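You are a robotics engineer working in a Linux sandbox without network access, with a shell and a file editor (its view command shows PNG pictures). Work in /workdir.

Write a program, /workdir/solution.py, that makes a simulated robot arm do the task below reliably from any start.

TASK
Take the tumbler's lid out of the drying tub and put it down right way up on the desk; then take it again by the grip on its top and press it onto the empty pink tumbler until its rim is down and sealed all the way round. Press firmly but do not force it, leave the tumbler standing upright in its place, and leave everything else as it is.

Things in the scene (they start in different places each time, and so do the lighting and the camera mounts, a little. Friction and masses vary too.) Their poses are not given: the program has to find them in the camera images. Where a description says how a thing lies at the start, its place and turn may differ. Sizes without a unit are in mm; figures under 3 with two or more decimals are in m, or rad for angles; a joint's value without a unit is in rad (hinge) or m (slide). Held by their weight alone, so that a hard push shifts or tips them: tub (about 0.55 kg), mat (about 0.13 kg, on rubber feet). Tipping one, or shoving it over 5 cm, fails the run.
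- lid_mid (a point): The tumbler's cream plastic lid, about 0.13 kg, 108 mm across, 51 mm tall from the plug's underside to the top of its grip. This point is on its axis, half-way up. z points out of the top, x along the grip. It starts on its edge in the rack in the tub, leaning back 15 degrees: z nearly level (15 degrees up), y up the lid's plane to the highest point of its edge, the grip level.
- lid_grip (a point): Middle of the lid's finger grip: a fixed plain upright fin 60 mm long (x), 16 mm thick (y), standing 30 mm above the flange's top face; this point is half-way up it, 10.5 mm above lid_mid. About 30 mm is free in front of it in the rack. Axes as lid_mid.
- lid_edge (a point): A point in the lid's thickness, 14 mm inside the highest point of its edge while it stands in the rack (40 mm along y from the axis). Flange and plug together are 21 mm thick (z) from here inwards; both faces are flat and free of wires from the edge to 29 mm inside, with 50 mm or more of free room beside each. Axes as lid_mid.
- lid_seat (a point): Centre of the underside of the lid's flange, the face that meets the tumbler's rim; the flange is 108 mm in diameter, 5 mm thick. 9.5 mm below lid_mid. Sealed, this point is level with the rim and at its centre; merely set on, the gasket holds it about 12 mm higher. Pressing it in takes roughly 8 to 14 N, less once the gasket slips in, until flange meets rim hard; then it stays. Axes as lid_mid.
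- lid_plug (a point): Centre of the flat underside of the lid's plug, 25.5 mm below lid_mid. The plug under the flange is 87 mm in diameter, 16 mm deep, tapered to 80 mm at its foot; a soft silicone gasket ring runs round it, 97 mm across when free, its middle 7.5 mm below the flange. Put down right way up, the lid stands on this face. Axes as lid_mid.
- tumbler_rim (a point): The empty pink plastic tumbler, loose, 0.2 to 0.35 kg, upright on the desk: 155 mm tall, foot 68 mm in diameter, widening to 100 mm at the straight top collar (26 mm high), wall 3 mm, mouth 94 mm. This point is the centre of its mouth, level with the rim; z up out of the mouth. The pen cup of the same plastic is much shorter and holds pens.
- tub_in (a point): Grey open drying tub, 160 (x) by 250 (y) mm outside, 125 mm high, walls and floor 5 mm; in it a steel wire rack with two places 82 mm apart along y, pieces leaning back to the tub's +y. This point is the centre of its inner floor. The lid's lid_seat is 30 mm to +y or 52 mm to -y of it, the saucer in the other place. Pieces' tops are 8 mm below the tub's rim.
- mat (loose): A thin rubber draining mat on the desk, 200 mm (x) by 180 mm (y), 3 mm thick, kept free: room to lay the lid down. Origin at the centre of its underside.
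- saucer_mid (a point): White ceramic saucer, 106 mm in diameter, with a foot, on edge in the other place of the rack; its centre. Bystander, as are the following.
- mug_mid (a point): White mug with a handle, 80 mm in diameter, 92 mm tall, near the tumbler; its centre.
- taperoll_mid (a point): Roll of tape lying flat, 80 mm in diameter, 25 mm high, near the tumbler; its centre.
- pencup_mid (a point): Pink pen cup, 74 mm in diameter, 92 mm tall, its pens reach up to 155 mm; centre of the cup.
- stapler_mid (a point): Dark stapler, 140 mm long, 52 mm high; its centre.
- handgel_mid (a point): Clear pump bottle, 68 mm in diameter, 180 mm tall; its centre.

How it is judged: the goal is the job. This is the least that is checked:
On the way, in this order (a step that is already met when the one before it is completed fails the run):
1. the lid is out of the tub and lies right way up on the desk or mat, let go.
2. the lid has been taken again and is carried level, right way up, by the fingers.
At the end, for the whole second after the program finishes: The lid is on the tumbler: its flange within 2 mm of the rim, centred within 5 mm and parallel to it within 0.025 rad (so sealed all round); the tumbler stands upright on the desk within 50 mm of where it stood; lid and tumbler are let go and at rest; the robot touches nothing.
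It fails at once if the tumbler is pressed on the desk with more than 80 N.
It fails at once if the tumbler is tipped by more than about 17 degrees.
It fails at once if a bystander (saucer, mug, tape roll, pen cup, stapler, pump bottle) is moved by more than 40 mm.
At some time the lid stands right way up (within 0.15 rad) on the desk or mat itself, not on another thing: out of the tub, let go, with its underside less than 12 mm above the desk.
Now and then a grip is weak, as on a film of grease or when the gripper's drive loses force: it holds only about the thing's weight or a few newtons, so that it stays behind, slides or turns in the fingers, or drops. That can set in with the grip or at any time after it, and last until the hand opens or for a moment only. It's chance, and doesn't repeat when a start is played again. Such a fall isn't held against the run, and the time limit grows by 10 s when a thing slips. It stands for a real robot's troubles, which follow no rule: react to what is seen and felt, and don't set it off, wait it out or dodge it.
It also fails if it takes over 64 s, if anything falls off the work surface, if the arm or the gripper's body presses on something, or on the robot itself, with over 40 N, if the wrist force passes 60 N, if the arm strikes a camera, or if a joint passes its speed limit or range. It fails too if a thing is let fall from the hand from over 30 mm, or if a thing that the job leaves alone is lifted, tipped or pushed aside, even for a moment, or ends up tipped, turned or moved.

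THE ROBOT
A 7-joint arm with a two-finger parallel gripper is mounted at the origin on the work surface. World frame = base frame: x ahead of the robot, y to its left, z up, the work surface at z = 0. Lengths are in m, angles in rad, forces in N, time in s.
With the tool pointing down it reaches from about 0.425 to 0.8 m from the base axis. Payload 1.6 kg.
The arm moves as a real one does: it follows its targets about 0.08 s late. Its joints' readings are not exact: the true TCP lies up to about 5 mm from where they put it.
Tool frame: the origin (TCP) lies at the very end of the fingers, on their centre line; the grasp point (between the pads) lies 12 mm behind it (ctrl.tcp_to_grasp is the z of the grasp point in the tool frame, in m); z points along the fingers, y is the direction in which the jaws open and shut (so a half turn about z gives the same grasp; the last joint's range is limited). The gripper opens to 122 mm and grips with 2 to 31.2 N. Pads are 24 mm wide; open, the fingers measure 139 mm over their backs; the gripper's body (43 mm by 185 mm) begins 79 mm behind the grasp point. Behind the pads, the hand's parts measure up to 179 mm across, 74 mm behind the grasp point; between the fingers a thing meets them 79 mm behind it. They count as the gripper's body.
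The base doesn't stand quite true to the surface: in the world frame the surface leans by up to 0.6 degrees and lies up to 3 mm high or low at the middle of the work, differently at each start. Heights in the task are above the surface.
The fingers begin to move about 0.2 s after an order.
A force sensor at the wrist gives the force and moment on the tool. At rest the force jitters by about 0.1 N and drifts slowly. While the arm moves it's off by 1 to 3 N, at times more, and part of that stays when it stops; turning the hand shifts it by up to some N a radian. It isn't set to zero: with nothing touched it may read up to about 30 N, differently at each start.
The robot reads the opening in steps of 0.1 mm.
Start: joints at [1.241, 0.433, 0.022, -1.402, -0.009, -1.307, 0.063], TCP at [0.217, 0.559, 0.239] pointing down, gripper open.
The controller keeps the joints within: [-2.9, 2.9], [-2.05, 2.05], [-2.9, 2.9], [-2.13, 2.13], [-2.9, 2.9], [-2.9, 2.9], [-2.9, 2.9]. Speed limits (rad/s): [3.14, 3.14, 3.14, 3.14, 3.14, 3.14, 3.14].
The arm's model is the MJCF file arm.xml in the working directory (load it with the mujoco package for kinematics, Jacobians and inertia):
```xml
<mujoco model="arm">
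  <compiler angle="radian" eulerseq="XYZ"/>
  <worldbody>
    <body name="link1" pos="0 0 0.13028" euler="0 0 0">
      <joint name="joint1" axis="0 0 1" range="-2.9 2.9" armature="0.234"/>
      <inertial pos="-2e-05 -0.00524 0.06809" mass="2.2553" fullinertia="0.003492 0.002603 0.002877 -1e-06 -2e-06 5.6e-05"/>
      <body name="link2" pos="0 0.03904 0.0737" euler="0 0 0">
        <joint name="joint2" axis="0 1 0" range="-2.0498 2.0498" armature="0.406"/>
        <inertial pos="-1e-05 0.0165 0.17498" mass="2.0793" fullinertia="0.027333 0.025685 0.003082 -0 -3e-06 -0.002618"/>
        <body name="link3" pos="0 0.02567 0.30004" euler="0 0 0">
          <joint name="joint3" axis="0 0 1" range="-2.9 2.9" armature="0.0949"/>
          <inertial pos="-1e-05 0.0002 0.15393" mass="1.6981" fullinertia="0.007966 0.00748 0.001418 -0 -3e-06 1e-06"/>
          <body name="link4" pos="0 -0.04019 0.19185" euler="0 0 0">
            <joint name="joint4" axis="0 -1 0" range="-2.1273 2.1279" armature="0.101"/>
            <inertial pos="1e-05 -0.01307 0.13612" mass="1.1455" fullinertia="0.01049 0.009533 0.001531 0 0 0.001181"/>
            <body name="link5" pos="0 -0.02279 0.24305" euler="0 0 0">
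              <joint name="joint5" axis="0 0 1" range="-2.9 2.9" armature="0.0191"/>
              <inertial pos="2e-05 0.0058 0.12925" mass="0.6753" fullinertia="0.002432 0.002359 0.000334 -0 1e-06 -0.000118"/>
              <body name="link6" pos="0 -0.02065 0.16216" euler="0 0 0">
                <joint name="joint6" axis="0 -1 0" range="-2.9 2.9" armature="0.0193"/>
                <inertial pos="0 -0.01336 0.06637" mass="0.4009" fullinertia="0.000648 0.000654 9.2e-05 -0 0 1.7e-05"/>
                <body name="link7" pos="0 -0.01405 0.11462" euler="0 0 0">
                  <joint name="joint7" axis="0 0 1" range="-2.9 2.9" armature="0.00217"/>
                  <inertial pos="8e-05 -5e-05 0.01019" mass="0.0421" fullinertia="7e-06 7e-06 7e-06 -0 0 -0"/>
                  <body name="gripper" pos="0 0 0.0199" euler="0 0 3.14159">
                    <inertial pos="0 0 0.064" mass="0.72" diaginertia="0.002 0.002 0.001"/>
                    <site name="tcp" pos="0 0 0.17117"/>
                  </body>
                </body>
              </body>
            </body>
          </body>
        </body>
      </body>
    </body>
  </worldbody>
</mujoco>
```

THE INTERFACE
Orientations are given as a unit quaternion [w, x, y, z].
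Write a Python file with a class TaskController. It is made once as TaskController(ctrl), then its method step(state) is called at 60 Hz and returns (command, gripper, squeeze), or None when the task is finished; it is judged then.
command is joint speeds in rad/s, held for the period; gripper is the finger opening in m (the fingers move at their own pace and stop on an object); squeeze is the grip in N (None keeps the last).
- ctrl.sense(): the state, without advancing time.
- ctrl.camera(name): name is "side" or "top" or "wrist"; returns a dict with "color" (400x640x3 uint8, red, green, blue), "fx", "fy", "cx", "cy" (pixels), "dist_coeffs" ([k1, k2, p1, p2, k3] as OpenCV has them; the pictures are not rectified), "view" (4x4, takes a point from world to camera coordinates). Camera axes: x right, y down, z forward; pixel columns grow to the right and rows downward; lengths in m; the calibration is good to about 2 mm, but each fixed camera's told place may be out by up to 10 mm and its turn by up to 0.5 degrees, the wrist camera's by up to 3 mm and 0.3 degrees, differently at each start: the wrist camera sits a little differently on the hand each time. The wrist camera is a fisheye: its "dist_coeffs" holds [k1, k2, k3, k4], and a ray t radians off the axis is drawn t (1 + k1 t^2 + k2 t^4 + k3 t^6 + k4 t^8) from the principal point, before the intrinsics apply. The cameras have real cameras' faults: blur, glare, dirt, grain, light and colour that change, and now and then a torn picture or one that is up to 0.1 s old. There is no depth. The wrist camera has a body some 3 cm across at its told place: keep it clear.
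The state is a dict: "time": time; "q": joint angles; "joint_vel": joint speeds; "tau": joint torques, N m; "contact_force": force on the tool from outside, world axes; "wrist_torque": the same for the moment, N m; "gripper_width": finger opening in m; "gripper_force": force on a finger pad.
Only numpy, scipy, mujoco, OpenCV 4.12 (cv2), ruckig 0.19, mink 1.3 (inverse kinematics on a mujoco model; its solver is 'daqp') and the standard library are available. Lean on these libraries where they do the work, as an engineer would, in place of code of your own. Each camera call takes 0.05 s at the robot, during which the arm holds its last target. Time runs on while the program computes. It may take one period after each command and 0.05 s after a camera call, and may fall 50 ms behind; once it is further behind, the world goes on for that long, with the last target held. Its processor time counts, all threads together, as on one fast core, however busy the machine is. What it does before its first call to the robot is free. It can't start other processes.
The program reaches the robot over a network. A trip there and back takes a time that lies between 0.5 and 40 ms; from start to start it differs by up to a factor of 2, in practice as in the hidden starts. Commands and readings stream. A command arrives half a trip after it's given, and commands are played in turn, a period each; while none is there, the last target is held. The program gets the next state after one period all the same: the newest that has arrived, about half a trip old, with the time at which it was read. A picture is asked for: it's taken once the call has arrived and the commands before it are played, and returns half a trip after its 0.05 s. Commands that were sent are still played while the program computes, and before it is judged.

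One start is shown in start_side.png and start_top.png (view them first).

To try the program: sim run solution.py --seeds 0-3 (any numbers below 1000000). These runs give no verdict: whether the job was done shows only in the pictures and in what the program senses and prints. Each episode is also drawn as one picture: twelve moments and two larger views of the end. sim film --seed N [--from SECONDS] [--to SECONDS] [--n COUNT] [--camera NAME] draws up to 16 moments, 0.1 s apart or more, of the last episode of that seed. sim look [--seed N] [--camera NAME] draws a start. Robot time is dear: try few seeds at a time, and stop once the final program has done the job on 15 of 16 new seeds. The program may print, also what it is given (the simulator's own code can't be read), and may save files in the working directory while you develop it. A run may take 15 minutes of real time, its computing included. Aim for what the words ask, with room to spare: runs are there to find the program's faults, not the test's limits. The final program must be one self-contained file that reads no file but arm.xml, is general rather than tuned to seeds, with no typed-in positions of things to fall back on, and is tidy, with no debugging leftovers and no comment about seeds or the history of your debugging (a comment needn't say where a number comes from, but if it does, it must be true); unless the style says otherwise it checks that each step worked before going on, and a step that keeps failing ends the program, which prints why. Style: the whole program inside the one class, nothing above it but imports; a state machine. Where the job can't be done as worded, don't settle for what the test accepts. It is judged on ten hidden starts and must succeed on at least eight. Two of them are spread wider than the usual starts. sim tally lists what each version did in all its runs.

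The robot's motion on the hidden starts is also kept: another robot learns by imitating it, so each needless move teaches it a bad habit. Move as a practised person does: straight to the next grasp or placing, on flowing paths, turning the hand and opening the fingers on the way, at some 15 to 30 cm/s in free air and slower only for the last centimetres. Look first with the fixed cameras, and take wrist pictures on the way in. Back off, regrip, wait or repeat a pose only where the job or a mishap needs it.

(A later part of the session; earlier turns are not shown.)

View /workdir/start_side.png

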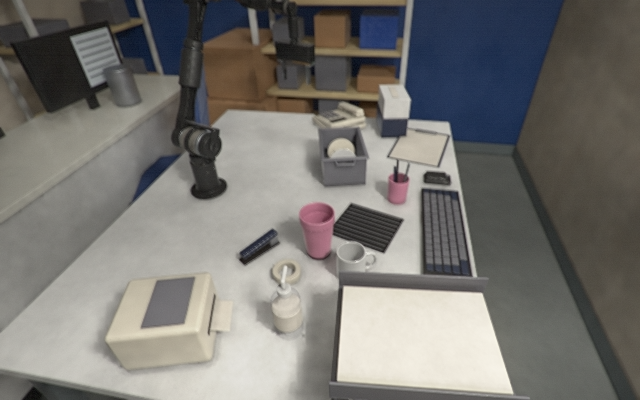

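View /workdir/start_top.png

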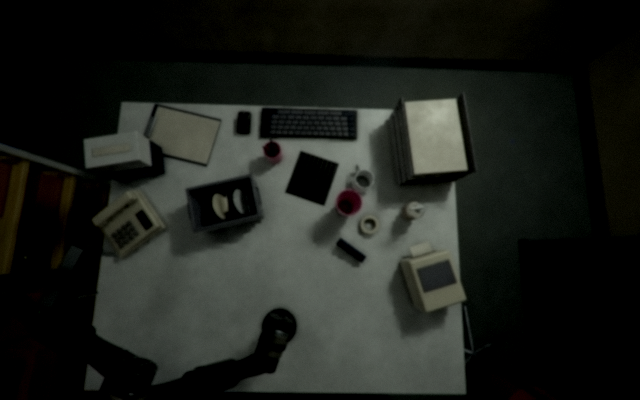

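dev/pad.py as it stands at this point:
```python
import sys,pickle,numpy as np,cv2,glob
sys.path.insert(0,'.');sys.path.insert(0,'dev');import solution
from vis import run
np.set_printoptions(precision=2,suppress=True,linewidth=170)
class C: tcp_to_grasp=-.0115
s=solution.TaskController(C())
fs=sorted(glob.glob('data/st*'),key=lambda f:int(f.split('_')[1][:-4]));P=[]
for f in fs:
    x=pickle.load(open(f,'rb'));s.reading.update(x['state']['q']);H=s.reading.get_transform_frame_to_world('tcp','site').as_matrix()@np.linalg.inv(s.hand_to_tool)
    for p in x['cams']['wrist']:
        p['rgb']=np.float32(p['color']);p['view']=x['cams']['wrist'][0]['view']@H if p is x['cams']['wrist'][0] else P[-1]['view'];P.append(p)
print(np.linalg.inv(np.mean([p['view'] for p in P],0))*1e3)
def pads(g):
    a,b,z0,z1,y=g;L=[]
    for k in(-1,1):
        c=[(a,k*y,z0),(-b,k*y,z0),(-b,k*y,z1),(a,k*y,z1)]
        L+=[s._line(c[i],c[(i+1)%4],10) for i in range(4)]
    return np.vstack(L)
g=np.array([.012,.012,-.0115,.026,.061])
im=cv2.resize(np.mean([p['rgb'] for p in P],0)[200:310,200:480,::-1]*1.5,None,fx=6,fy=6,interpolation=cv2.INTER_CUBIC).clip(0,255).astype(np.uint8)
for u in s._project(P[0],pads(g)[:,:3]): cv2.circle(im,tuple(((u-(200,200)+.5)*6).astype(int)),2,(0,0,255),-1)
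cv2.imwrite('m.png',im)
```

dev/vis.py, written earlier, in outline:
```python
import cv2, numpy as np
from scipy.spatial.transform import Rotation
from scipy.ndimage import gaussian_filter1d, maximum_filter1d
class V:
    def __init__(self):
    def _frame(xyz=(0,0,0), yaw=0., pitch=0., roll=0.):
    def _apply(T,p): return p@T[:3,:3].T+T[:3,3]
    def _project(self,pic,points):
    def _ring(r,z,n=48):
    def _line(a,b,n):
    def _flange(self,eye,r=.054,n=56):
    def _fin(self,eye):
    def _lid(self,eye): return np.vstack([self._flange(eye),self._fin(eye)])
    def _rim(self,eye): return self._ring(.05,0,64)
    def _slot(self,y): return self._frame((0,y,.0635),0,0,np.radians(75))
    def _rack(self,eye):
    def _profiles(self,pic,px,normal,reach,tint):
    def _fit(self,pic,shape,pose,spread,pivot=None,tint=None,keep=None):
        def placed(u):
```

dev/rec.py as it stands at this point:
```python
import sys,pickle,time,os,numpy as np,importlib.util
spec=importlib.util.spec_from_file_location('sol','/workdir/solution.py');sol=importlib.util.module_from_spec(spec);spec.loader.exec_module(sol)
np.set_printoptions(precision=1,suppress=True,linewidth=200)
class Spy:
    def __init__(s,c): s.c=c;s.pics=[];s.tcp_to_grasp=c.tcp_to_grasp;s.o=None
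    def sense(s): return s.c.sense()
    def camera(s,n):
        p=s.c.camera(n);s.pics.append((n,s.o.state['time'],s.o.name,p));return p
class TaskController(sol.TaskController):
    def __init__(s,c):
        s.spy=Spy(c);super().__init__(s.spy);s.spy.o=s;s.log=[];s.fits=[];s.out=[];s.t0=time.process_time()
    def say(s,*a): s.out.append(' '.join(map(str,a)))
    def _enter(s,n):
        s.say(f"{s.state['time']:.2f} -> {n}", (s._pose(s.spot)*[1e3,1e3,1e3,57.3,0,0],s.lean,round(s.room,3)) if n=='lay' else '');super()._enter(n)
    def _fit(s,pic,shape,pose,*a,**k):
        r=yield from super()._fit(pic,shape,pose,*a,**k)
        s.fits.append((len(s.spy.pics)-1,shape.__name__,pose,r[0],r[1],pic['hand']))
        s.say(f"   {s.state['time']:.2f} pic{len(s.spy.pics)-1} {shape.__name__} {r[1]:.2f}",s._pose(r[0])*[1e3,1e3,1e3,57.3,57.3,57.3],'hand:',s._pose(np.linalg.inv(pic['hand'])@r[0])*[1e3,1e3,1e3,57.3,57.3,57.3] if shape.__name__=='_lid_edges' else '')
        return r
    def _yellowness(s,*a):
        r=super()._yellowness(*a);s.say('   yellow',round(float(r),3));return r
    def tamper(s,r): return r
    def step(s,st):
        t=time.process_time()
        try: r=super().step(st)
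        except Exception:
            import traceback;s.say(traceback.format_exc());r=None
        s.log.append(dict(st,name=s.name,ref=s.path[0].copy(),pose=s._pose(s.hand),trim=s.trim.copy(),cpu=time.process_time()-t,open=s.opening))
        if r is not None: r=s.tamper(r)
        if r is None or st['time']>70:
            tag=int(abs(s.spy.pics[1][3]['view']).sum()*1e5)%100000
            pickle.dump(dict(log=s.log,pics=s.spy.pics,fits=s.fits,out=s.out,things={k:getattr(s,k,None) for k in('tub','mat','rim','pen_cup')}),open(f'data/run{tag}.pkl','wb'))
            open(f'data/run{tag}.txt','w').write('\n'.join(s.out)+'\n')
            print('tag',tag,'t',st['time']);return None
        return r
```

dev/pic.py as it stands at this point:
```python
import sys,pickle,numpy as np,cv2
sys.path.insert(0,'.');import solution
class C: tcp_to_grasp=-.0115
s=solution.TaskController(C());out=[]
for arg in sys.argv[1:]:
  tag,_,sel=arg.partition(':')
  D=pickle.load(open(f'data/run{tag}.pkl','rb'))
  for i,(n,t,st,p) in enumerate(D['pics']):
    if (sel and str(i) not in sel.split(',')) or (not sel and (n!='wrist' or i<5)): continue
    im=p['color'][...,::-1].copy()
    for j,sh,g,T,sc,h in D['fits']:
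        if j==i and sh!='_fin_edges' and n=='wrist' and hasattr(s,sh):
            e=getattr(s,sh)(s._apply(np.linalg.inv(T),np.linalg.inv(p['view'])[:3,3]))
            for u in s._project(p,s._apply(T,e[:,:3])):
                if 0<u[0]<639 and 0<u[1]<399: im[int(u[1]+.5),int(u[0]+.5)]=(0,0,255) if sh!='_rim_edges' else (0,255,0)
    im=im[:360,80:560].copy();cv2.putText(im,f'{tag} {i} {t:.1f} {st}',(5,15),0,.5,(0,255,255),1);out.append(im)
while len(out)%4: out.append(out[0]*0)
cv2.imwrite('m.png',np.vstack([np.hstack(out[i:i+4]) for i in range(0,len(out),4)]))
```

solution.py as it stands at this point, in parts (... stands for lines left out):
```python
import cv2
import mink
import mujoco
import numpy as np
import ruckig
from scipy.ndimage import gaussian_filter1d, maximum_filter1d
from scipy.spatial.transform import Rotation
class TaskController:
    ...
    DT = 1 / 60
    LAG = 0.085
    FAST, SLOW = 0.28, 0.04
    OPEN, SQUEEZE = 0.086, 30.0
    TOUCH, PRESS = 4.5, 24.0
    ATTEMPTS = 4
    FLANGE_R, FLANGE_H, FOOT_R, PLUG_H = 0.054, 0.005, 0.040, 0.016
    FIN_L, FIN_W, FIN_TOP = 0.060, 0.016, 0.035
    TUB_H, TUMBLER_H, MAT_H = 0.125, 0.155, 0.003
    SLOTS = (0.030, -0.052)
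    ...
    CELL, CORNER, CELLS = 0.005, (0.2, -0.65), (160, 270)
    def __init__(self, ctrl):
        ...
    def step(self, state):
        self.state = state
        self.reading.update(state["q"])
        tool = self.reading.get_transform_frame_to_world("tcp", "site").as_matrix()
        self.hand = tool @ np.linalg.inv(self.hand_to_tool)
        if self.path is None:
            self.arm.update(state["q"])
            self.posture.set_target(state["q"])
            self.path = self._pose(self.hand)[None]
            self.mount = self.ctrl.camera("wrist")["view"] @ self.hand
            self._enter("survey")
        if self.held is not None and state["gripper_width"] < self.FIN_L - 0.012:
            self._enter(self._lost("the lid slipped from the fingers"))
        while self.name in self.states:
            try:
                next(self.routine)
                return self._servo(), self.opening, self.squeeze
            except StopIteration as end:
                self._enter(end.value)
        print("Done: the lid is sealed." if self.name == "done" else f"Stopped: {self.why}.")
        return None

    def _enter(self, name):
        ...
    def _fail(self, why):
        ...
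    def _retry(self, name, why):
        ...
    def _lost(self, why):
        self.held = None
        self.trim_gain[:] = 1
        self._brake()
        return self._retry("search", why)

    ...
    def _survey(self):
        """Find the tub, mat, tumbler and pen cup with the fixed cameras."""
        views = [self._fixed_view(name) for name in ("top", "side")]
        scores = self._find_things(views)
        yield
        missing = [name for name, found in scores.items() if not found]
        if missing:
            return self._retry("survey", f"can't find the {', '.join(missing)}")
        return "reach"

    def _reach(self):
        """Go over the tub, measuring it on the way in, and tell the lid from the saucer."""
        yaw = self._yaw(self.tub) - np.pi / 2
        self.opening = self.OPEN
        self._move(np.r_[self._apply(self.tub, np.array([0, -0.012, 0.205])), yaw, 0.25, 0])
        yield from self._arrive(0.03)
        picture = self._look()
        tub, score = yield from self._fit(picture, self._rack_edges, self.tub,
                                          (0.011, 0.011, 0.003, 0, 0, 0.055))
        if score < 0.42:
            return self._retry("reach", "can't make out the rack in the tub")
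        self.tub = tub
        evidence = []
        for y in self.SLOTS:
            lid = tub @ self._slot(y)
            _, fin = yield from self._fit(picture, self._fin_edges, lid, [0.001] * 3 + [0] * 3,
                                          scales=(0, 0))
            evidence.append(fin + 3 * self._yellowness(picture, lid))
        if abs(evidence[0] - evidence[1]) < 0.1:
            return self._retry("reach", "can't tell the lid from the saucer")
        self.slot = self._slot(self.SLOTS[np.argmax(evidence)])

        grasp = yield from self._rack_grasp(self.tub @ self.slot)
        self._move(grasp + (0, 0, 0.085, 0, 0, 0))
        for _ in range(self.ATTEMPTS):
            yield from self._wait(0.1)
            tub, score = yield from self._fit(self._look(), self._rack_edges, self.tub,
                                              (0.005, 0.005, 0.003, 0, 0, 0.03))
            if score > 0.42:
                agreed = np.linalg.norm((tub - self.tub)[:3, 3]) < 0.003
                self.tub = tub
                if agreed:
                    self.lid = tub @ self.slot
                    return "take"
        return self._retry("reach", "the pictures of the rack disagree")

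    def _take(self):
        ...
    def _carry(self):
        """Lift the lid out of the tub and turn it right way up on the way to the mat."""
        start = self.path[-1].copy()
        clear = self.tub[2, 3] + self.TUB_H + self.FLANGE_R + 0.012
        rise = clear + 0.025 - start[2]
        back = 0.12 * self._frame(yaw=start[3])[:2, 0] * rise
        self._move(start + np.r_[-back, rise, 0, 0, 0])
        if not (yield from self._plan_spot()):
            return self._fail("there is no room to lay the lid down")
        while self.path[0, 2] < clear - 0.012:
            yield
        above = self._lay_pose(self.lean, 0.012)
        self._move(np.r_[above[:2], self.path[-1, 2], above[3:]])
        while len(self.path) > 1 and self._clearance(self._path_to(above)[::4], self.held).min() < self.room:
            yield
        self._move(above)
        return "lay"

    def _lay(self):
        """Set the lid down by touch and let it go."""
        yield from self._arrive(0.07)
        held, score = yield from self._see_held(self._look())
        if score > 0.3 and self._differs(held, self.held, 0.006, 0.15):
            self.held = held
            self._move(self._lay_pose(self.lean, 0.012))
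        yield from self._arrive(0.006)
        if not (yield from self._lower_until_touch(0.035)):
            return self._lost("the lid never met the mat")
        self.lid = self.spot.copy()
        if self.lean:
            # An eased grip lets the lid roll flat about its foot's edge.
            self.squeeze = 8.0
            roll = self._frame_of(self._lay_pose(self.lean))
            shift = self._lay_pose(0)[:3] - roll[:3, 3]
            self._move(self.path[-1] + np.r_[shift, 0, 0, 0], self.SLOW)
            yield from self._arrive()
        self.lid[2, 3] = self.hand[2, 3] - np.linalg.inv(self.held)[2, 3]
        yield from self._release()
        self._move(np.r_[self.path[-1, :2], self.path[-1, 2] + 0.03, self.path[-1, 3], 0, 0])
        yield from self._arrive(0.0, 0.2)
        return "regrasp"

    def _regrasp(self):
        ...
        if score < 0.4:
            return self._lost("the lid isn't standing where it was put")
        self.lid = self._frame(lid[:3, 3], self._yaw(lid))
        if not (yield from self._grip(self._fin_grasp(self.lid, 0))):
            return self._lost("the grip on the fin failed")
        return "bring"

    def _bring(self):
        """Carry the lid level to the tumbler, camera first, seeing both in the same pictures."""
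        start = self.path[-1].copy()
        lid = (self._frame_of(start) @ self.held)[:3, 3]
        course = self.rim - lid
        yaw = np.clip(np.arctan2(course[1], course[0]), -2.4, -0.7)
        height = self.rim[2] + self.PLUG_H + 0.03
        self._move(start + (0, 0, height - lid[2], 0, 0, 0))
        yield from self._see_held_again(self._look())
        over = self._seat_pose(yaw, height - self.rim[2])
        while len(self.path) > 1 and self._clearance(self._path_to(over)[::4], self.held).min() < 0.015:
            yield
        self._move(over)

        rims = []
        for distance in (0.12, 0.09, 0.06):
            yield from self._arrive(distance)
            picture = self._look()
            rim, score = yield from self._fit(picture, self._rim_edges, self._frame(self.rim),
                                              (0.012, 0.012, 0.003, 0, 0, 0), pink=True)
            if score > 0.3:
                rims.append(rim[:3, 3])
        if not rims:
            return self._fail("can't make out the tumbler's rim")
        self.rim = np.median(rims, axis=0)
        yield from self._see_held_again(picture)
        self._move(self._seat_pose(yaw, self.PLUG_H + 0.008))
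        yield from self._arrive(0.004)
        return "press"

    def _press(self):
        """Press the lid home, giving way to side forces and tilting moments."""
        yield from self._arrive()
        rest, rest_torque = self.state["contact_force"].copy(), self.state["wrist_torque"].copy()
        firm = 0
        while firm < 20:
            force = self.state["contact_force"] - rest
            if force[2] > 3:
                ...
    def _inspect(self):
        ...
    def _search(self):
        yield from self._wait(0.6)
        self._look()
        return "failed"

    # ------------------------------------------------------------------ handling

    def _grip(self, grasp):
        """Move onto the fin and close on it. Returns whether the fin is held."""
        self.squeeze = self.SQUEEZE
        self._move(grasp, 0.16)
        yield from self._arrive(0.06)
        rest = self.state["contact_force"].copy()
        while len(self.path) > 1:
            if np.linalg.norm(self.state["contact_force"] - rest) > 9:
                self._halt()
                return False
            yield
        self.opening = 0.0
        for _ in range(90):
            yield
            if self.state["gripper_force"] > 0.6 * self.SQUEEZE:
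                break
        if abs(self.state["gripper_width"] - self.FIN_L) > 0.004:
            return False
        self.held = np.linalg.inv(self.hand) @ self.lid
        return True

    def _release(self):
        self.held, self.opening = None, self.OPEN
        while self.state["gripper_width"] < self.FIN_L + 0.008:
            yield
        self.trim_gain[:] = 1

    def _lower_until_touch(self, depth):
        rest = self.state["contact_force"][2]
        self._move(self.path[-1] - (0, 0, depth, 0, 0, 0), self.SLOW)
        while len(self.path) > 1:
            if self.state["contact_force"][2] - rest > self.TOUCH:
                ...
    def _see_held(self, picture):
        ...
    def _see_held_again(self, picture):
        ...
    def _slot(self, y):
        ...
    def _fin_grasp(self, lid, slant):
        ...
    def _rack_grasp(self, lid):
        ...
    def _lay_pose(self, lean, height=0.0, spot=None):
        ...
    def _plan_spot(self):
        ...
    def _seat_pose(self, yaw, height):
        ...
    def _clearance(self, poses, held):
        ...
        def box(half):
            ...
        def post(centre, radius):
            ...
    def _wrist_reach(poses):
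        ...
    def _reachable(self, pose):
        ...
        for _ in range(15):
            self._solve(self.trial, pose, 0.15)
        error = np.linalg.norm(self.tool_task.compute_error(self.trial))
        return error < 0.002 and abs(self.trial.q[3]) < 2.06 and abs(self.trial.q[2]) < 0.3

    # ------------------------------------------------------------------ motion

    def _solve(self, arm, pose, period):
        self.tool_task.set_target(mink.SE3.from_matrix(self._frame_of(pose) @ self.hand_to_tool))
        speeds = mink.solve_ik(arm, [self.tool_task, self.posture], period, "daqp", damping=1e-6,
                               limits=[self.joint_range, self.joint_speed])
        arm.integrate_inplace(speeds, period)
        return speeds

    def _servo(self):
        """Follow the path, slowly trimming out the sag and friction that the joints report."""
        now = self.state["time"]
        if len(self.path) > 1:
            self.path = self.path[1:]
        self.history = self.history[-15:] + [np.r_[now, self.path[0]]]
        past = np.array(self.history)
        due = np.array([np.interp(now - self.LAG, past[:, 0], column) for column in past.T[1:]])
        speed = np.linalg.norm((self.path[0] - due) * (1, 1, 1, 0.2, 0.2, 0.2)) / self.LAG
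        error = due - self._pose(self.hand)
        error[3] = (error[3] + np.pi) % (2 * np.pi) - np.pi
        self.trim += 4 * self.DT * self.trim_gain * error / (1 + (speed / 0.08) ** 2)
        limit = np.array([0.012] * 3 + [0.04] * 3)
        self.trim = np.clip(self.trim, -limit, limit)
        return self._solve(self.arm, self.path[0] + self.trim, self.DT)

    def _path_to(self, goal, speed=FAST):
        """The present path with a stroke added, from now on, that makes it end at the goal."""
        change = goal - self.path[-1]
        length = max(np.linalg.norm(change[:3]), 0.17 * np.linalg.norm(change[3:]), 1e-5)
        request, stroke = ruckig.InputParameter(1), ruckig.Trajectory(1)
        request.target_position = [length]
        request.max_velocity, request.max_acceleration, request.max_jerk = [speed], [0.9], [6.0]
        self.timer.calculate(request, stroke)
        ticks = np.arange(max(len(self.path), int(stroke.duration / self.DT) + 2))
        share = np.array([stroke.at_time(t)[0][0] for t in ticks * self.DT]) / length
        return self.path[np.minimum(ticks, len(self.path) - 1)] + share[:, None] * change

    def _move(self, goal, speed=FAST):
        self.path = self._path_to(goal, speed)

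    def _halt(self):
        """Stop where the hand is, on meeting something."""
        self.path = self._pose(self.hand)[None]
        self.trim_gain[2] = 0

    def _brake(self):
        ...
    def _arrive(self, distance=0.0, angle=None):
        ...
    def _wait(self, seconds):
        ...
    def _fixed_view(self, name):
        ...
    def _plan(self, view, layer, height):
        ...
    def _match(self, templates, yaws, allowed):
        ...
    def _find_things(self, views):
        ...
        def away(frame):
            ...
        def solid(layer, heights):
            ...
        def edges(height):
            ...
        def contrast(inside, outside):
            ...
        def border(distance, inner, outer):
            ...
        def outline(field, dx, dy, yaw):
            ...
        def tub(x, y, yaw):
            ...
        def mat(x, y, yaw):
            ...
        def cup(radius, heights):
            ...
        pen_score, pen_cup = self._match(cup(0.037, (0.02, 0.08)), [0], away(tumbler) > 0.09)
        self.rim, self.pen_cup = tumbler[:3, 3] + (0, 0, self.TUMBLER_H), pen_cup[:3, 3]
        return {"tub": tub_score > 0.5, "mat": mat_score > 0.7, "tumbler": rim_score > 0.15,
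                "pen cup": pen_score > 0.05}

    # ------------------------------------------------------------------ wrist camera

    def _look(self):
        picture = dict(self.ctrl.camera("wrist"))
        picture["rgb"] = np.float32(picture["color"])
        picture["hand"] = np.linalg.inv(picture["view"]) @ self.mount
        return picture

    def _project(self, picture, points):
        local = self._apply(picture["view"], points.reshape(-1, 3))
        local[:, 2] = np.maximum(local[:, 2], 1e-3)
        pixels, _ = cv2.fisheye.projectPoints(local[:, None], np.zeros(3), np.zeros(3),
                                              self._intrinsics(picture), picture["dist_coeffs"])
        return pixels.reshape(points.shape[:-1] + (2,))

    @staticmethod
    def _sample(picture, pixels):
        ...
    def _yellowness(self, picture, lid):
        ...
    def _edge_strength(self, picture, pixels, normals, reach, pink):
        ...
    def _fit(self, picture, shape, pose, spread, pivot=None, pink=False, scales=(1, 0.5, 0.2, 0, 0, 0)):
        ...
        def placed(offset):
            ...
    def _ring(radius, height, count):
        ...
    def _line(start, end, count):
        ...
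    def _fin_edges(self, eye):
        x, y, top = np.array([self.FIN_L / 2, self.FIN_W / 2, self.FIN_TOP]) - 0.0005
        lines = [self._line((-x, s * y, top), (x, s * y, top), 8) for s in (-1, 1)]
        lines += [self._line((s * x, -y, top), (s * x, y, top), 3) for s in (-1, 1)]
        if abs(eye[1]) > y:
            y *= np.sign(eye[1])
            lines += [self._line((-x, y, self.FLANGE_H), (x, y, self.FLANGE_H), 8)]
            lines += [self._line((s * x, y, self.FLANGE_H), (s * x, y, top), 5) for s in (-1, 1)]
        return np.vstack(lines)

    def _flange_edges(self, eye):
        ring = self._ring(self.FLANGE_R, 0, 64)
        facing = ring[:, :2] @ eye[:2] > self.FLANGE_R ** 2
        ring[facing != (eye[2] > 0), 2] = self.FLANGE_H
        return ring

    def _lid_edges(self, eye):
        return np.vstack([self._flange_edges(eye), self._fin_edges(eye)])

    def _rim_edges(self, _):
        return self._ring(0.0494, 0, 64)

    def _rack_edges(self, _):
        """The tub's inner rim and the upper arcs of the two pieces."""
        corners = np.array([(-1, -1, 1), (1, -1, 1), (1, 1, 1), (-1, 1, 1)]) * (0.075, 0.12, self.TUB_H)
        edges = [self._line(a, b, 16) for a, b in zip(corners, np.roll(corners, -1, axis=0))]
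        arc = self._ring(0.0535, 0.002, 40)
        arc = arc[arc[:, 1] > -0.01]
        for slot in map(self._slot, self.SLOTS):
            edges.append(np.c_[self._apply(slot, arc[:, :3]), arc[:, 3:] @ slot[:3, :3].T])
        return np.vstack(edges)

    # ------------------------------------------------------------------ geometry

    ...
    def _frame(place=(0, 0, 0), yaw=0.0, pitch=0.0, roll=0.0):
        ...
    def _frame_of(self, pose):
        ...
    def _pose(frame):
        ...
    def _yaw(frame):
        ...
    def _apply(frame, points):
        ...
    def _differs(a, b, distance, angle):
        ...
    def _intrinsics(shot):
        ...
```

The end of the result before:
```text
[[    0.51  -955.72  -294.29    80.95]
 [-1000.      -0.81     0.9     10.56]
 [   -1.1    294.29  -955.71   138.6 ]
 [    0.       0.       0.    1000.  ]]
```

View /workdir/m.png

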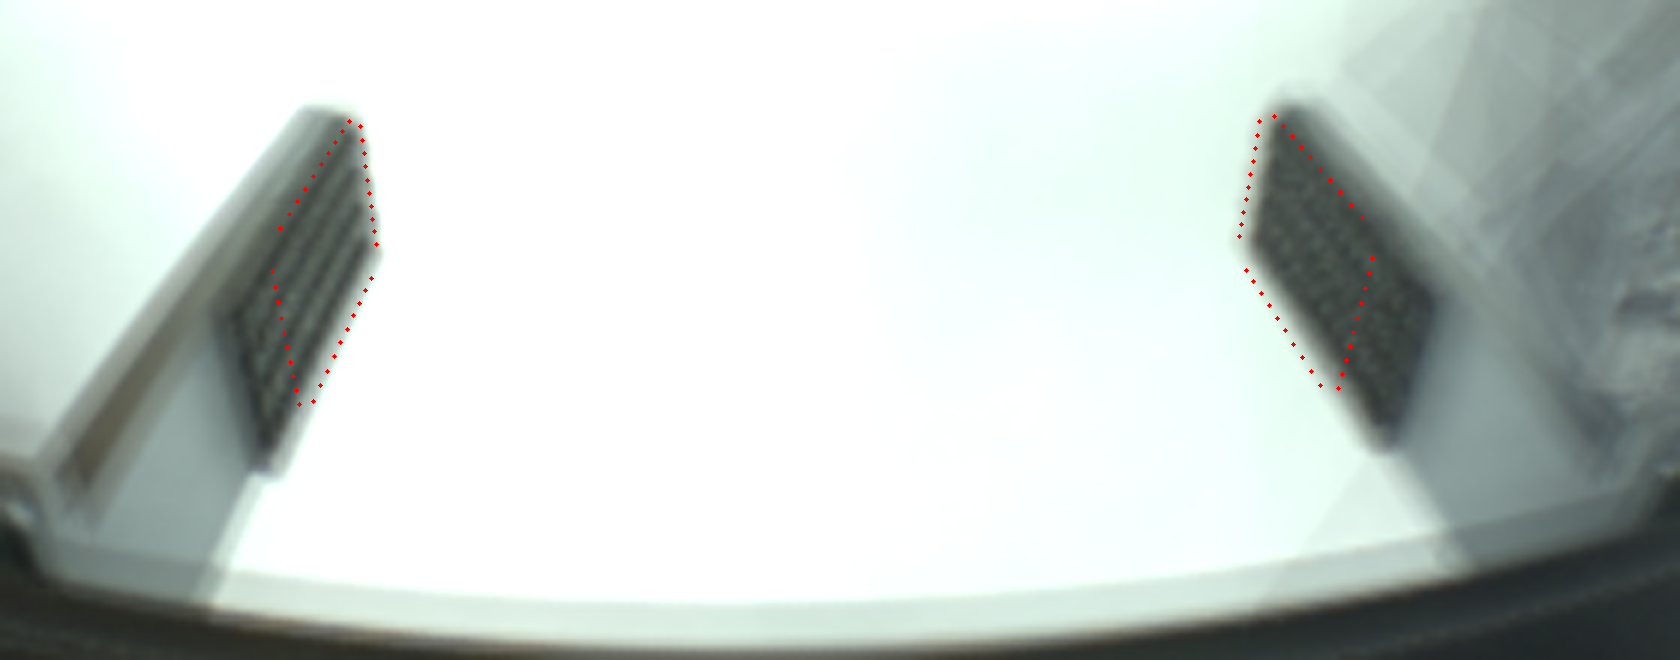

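```bash
cd /workdir; cat >> dev/pad.py <<'E'
def pads(g):
    tip,far,rear,near=g;L=[];y=.061;b=.0635
    for k in(-1,1):
        L+=[s._line((.012,k*y,tip),(-.012,k*y,tip),10),s._line((far,k*y,-.0115),(far,k*y,.034),14),s._line((.012,k*b,rear),(-.012,k*b,rear),10),s._line((near,k*b,-.0115),(near,k*b,.034),8)]
    return np.vstack(L)
g=np.array([-.0105,-.011,.035,.012])
def ev(g):
    R=[run(s._fit(p,lambda e:pads(g),np.eye(4),(.002,.002,.002,0,0,0),scales=(1,.4,0,0,0))) for p in P[::2]]
    return np.array([r[0][:3,3] for r in R]),np.array([r[1] for r in R])
for it in range(2):
  for j in range(4):
    c=[]
    for d in np.arange(-.003,.0031,.0005):
        h=g.copy();h[j]+=d;t,sc=ev(h);c.append((sc.mean()-8*np.linalg.norm(t.mean(0)),d))
    g[j]+=max(c)[1]
  t,sc=ev(g);print(g*1e3,t.mean(0)*1e3,t.std(0)*1e3,sc.mean())
for p,q in zip(P[::2],P[1::2]):
    print([(r[0][:3,3]*1e3,round(r[1],2)) for r in (run(s._fit(x,lambda e:pads(g),np.eye(4),(.002,.002,.002,0,0,0),scales=(1,.4,0,0,0))) for x in(p,q))])
E
python dev/pad.py
```

```text
[[    0.51  -955.72  -294.29    80.95]
 [-1000.      -0.81     0.9     10.56]
 [   -1.1    294.29  -955.71   138.6 ]
 [    0.       0.       0.    1000.  ]]
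[-11.5  -9.   35.5  12. ] [-0.58 -0.44  1.46] [1.34 1.06 1.17] 0.8216670000449849
[-11.  -9.  36.  12.] [-0.57 -0.45  0.98] [1.34 1.06 1.17] 0.8218305785134281
[(array([-1.17, -1.36,  1.88]), np.float64(0.8)), (array([-1.16, -1.36,  1.88]), np.float64(0.81))]
[(array([-1.27,  1.39,  1.37]), np.float64(0.81)), (array([-1.28,  1.39,  1.38]), np.float64(0.81))]
[(array([-2.47, -0.83,  0.16]), np.float64(0.8)), (array([-2.47, -0.83,  0.16]), np.float64(0.8))]
[(array([ 0.31, -0.54,  2.24]), np.float64(0.82)), (array([ 0.3 , -0.53,  2.24]), np.float64(0.82))]
[(array([ 0.73, -0.69, -1.15]), np.float64(0.82)), (array([ 0.72, -0.69, -1.15]), np.float64(0.82))]
[(array([ 2.46, -1.11,  0.73]), np.float64(0.85)), (array([ 2.46, -1.11,  0.72]), np.float64(0.85))]
[(array([-0.09, -1.39,  2.55]), np.float64(0.83)), (array([-0.1 , -1.4 ,  2.53]), np.float64(0.83))]
[(array([-0.19,  0.27,  1.09]), np.float64(0.83)), (array([-0.19,  0.27,  1.09]), np.float64(0.83))]
[(array([-0.8 ,  0.63,  1.85]), np.float64(0.79)), (array([-0.79,  0.64,  1.85]), np.float64(0.79))]
[(array([-0.14, -1.79,  1.83]), np.float64(0.79)), (array([-0.11, -1.79,  1.83]), np.float64(0.79))]
[(array([-1.96,  1.42, -1.08]), np.float64(0.86)), (array([-1.96,  1.42, -1.08]), np.float64(0.86))]
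[(array([-2.27, -1.35,  0.26]), np.float64(0.86)), (array([-2.29, -1.35,  0.27]), np.float64(0.86))]
```

```bash
cd /workdir; cat > dev/t2.py <<'E'
import sys,pickle,numpy as np,cv2,glob
sys.path.insert(0,'.');sys.path.insert(0,'dev');import solution
from vis import run
np.set_printoptions(precision=2,suppress=True,linewidth=170)
class C: tcp_to_grasp=-.0115
s=solution.TaskController(C())
D=pickle.load(open('data/run16951.pkl','rb'));f=D['fits'][-1];mount=D['pics'][8][3]['view']@f[5];o=[]
for i,g in((7,D['fits'][-2][3]),(8,f[3]),(9,f[3])):
    p=D['pics'][i][3];p['rgb']=np.float32(p['color']);H=np.linalg.inv(p['view'])@mount
    for sh in(s._flange_edges,s._fin_edges,s._lid_edges):
        T,sc=run(s._fit(p,sh,g,(.004,.004,.006,.003,.003,.03)));print(i,sh.__name__,T[:3,3]*1e3,(np.linalg.inv(H)@T)[:3,3]*1e3,round(sc,2))
    im=cv2.resize(p['color'][150:330,240:430,::-1],None,fx=4,fy=4,interpolation=cv2.INTER_CUBIC)
    for u in s._project(p,s._apply(T,s._lid_edges(s._apply(np.linalg.inv(T),np.linalg.inv(p['view'])[:3,3]))[:,:3])): cv2.circle(im,tuple(((u-(240,150)+.5)*4).astype(int)),1,(0,0,255),-1)
    o.append(im)
cv2.imwrite('m.png',np.hstack(o))
E
python dev/t2.py
```

View /workdir/m.png

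```text
7 _flange_edges [459.92  78.31  92.36] [-20.41  -0.78 -17.79] 0.51
7 _fin_edges [460.77  80.16  86.63] [-25.35  -1.06 -21.34] 0.57
7 _lid_edges [459.85  78.31  91.92] [-20.64  -0.84 -18.17] 0.49
8 _flange_edges [444.03   2.54  13.93] [-18.38   0.27 -41.88] 0.8
8 _fin_edges [444.61   5.05   4.26] [-23.47  -0.82 -50.43] 0.48
8 _lid_edges [444.02   2.53  13.69] [-18.44   0.27 -42.11] 0.62
9 _flange_edges [444.8    4.03  13.99] [  0.52  -0.81 -22.26] 0.79
9 _fin_edges [446.49   5.48   7.93] [ -1.66  -0.46 -28.32] 0.43
9 _lid_edges [444.93   4.06  13.64] [  0.42  -0.73 -22.6 ] 0.58
```

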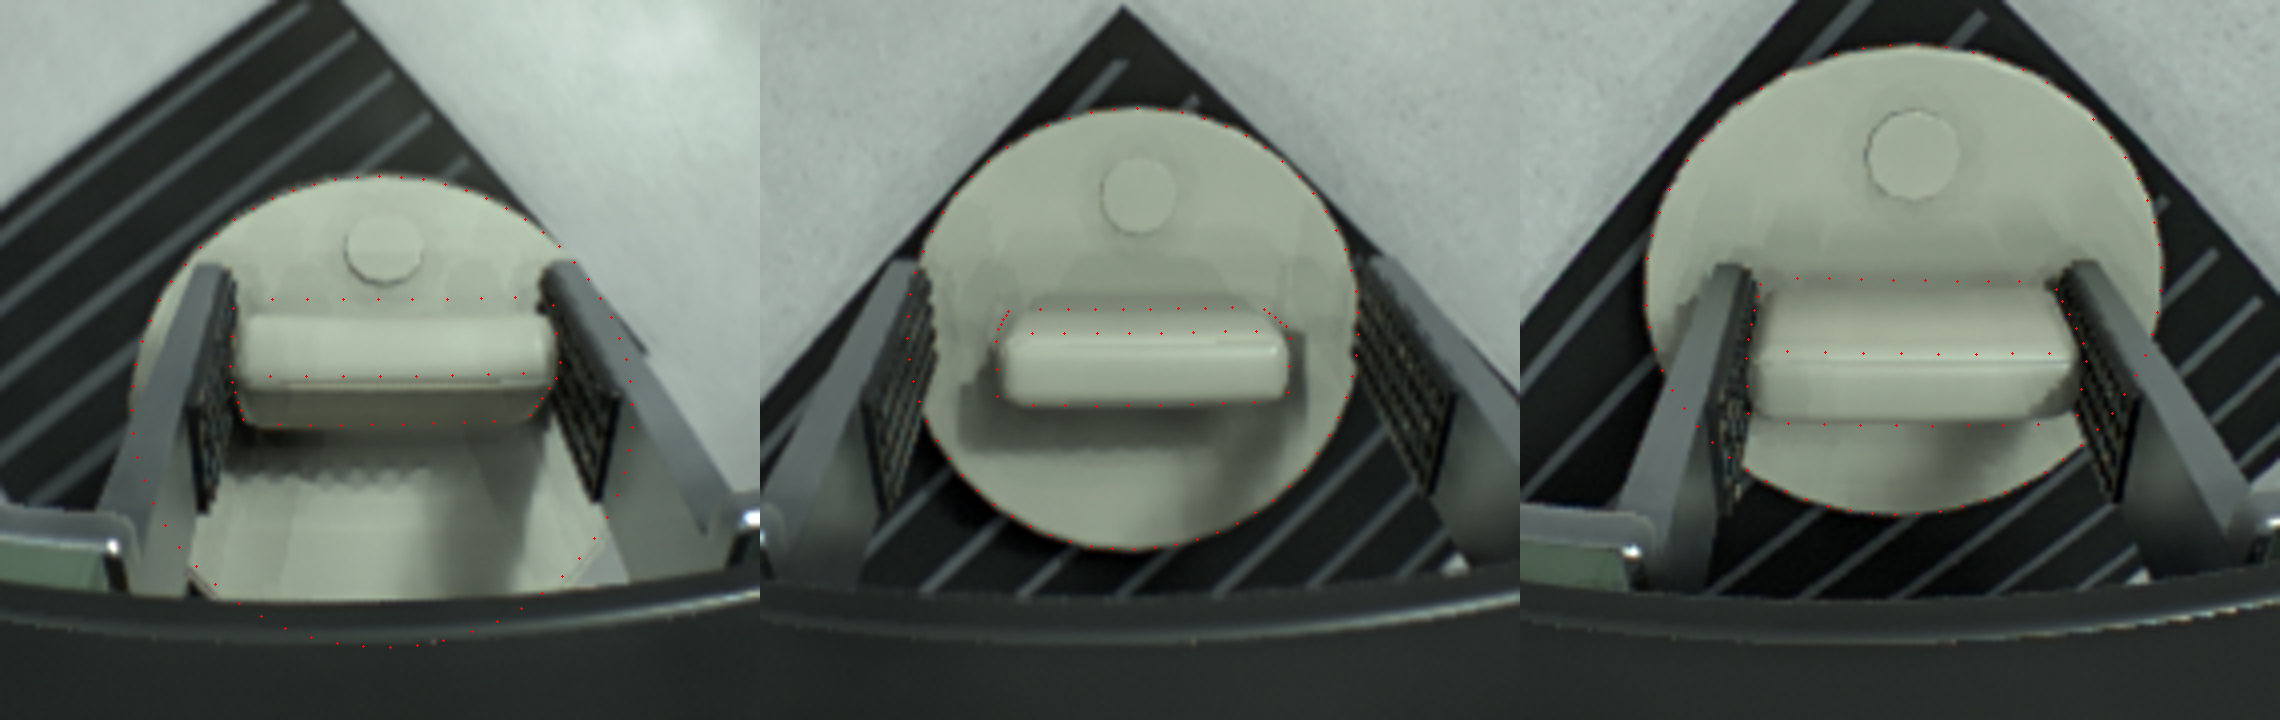

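```bash
cd /workdir; python - <<'E'
s=open('solution.py').read()
def rep(a,b):
    global s
    assert s.count(a)==1,(s.count(a),a);s=s.replace(a,b)
def fn(name,new):
    global s
    a=s.index(f'    def {name}(');import re
    m=re.compile(r'\n\n    (def |@|# ---)').search(s,a);s=s[:a]+new.strip('\n')+s[m.start():] if new else s[:a]+s[m.start()+2:]
rep('''            self.mount = self.ctrl.camera("wrist")["view"] @ self.hand
''','')
rep('''        self.reading.update(state["q"])
        tool = self.reading.get_transform_frame_to_world("tcp", "site").as_matrix()
        self.hand = tool @ np.linalg.inv(self.hand_to_tool)
''','''        self.hand = self._hand_at(state["q"])
''')
rep('''    def _solve(self''','''    def _hand_at(self, joints):
        self.reading.update(joints)
        tool = self.reading.get_transform_frame_to_world("tcp", "site").as_matrix()
        return tool @ np.linalg.inv(self.hand_to_tool)

    def _solve(self''')
rep('''            return self._retry("survey", f"can't find the {', '.join(missing)}")
''','''            return self._retry("survey", f"can't find the {', '.join(missing)}")
        self.told_mount = self.ctrl.camera("wrist")["view"] @ self._hand_at(self.ctrl.sense()["q"])
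        self.mount = self.told_mount
        picture = self._look()
        pads, score = yield from self._fit(picture, self._pad_edges, picture["hand"], [0.002] * 3 + [0] * 3,
                                           pivot=picture["hand"], scales=(1, 0.4, 0, 0))
        if score > 0.6:
            self.mount = picture["view"] @ pads
''')
fn('_look','''
    def _look(self):
        """A wrist picture, with the hand's pose and the camera's corrected place on it."""
        picture = dict(self.ctrl.camera("wrist"))
        picture["rgb"] = np.float32(picture["color"])
        picture["hand"] = np.linalg.inv(picture["view"]) @ self.told_mount
        picture["view"] = self.mount @ np.linalg.inv(picture["hand"])
        return picture
''')
fn('_flange_edges','')
fn('_lid_edges','''
    def _lid_edges(self, eye):
        return np.vstack([self._ring(self.FLANGE_R - 0.001, self.FLANGE_H / 2, 64), self._fin_edges(eye)])

    def _pad_edges(self, _):
        """The outlines of the two finger pads, in the hand's frame."""
        face = self.state["gripper_width"] / 2
        return np.vstack([line for y, back in ((face, face + 0.0025), (-face, -face - 0.0025)) for line in (
            self._line((0.012, y, -0.0103), (-0.012, y, -0.0103), 10),
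            self._line((-0.009, y, -0.011), (-0.009, y, 0.035), 14),
            self._line((0.012, back, 0.037), (-0.012, back, 0.037), 10),
            self._line((0.012, back, -0.011), (0.012, back, 0.035), 8))])
''')
rep('np.array([self.FIN_L / 2, self.FIN_W / 2, self.FIN_TOP]) - 0.0005','np.array([self.FIN_L / 2, self.FIN_W / 2, self.FIN_TOP]) - 0.001')
rep('self._ring(0.0535, 0.002, 40)','self._ring(0.053, 0.002, 40)')
rep('self._ring(0.0494, 0, 64)','self._ring(0.049, 0, 64)')
rep('[speed], [0.9], [6.0]','[speed], [0.7], [5.0]')
rep('self.trim += 4 *','self.trim += 3 *')
rep('''        yield from self._arrive(0.03)
        picture = self._look()''','''        yield from self._arrive(0.012)
        picture = self._look()''')
rep('''        above = self._lay_pose(self.lean, 0.012)
        self._move(np.r_[above[:2], self.path[-1, 2], above[3:]])
        while len(self.path) > 1 and self._clearance(self._path_to(above)[::4], self.held).min() < self.room:
            yield
        self._move(above)
''','''        above = self._lay_pose(self.lean, 0.012)
        self._move(np.r_[above[:2], self.path[-1, 2], above[3:]], 0.26)
        yield from self._arrive(0.16)
        yield from self._merge(above, self.room, 0.2)
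''')
rep('''        yield from self._arrive(0.07)
        held''','''        yield from self._arrive(0.012)
        held''')
rep('''    def _halt(self''','''    def _merge(self, goal, room, speed=FAST):
        """Start for a goal as soon as cutting the corner leaves the given room."""
        while len(self.path) > 1 and self._clearance(self._path_to(goal, speed)[::3], self.held).min() < room:
            yield
        self._move(goal, speed)

    def _halt(self''')
fn('_bring','''
    def _bring(self):
        """Carry the lid level to the tumbler, camera first, seeing both in the same pictures."""
        picture = self._look()
        lid = (self._frame_of(self.path[-1]) @ self.held)[:3, 3]
        course = self.rim - lid
        yaw = np.clip(np.arctan2(course[1], course[0]), -2.4, -0.7)
        height = self.PLUG_H + 0.032
        self._move(self.path[-1] + (0, 0, course[2] + height, 0, 0, 0), 0.24)
        yield from self._see_held_again(picture)
        short = self._seat_pose(yaw, height) - np.r_[0.055 * np.cos(yaw), 0.055 * np.sin(yaw), 0, 0, 0, 0]
        yield from self._merge(short, 0.018, 0.24)
        yield from self._arrive(0.015)

        rims = []
        for _ in range(6):
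            picture = self._look()
            rim, score = yield from self._fit(picture, self._rim_edges, self._frame(self.rim),
                                              (0.012, 0.012, 0.003, 0, 0, 0), pink=True)
            if score > 0.2:
                rims.append(rim[:3, 3])
                if len(rims) == 1:
                    self.rim = rims[0]
                    self._move(self._seat_pose(yaw, self.PLUG_H + 0.016), 0.12)
                elif np.linalg.norm(rims[-1] - rims[-2]) < 0.003:
                    break
        else:
            return self._fail("can't make out the tumbler's rim")
        self.rim = rims[-1]
        yield from self._see_held_again(picture)
        self._move(self._seat_pose(yaw, self.PLUG_H + 0.005), 0.12)
        return "press"
''')
fn('_grip','''
    def _grip(self, grasp):
        """Move onto the fin and close on it. Returns whether the fin is held."""
        self.squeeze = self.SQUEEZE
        self._move(grasp, 0.16)
        yield from self._arrive(0.06)
        rest = self.state["contact_force"].copy()
        for tick in range(240):
            left = np.linalg.norm(self.hand[:3, 3] - grasp[:3])
            if np.linalg.norm(self.state["contact_force"] - rest) > 8 and self.trim_gain[2]:
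                self._halt()
                self._move(self.path[-1] + (0, 0, 0.002, 0, 0, 0))
                if left > 0.008:
                    return False
            if len(self.path) < 8:
                self.opening = 0.0
            if self.state["gripper_width"] < self.FIN_L + 0.005 and self.state["gripper_force"] > 0.6 * self.SQUEEZE:
                break
            if self.state["gripper_width"] < self.FIN_L - 0.005:
                break
            yield
        self.trim_gain[:] = 1
        if abs(self.state["gripper_width"] - self.FIN_L) > 0.004:
            return False
        self.held = np.linalg.inv(self.hand) @ self.lid
        return True
''')
rep('''        self.trim_gain[:] = 1
        self._brake()''','''        self._brake()''')
rep('''        self.lid[2, 3] = self.hand[2, 3] - np.linalg.inv(self.held)[2, 3]
''','')
rep('''        self.lid = self.spot.copy()
''','''        self.lid = self.spot.copy()
        self.lid[2, 3] += self.hand[2, 3] - self._lay_pose(self.lean)[2]
''')
rep('''        self._move(np.r_[self.path[-1, :2], self.path[-1, 2] + 0.03, self.path[-1, 3], 0, 0])
''','''        self._move(self.path[-1] + (0, 0, 0.028, 0, 0, 0))
        yield from self._wait(0.15)
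        self._move(np.r_[self.lid[:2, 3], self.path[-1, 2:4], 0, 0])
''')
rep('self._arrive(0.0, 0.2)','self._arrive(angle=0.06)')
open('solution.py','w').write(s)
r=open('dev/rec.py').read()
r=r.replace("r[1],pic['hand']))","r[1],pic['hand'],pic['view']))");open('dev/rec.py','w').write(r)
r=open('dev/pic.py').read()
r=r.replace("sc,h in","sc,h,vw in").replace("sh!='_fin_edges'","sh not in('_fin_edges','_pad_edges')").replace("            e=getattr","            p=dict(p,view=vw);e=getattr").replace('i<5','i<6');open('dev/pic.py','w').write(r)
E
cat > dev/go.sh <<'E'
#!/bin/bash
# usage: go.sh program seeds [quiet]
sim run $1 --seeds $2 > data/last.txt; cat data/last.txt | grep -v drawn
if [ -z "$3" ]; then for t in $(grep -o 'tag [0-9]*' data/last.txt | cut -d' ' -f2); do echo "== $t"; cat data/run$t.txt; done; fi
E
chmod +x dev/go.sh; dev/go.sh dev/rec.py 4
```

```text
seed 4: ran (16.48 s, 0.23 s of it while the program computed)
  peaks (forces smoothed over 0.04 s; joint_speed as a share of its limit): {'wrist_N': 23.11, 'joint_speed': 0.43}
  printed:
    Done: the lid is sealed.
    tag 16951 t 15.1833
1 run
== 16951
0.00 -> survey 
   0.61 pic5 _pad_edges 0.81 [212.1 562.6 241.5  69.    0.4   0.4] hand: 
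0.61 -> reach 
   2.68 pic6 _rack_edges 0.49 [511.6 309.3  -2.2   4.3   0.    0. ] hand: 
   2.72 pic6 _fin_edges 0.44 [509.1 339.1  60.9   4.3   0.   75. ] hand: 
   yellow 0.057
   2.75 pic6 _fin_edges 0.16 [515.5 257.   61.3   4.3   0.   75. ] hand: 
   yellow -0.067
   3.00 pic7 _rack_edges 0.61 [511.8 308.7  -1.7   3.9   0.    0. ] hand: 
3.00 -> take 
4.43 -> carry 
6.05 -> lay (array([464.6,   0.7,  17.3, -30. ,   0. ,   0. ]), 0.0, 0.02)
   7.18 pic8 _lid_edges 0.43 [464.8   4.   53.9 -30.4  -1.1  -4.9] hand: [-17.6   0.  -18.2  89.7  -0.8  45. ]
8.77 -> regrasp 
   8.92 pic9 _lid_edges 0.62 [461.2  -5.4  23.4 -20.1  -0.3  -0. ] hand: [ -7.9  -1.7 -56.9  99.   -1.9   7.1]
9.82 -> bring 
   9.97 pic10 _lid_edges 0.61 [461.   -5.5  23.2 -20.6  -0.1  -0. ] hand: [  0.8  -0.3 -19.8  89.3  -0.1  -0.1]
   11.13 pic11 _rim_edges 0.55 [ 531.1 -239.1  156.7    0.     0.     0. ] hand: 
   11.28 pic12 _rim_edges 0.50 [ 530.9 -238.8  156.5    0.     0.     0. ] hand: 
   11.38 pic12 _lid_edges 0.51 [ 498.6 -177.1  201.9   11.9    0.9   -0.6] hand: [  0.3  -0.  -20.8  88.8  -0.1  -0. ]
11.38 -> press 
14.33 -> inspect 
   15.10 pic13 _lid_edges 0.40 [ 527.7 -237.4  156.6   13.8    0.1    0.5] hand: [ -2.9   1.1 -85.1  88.6   0.1   0.6]
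15.18 -> done
```

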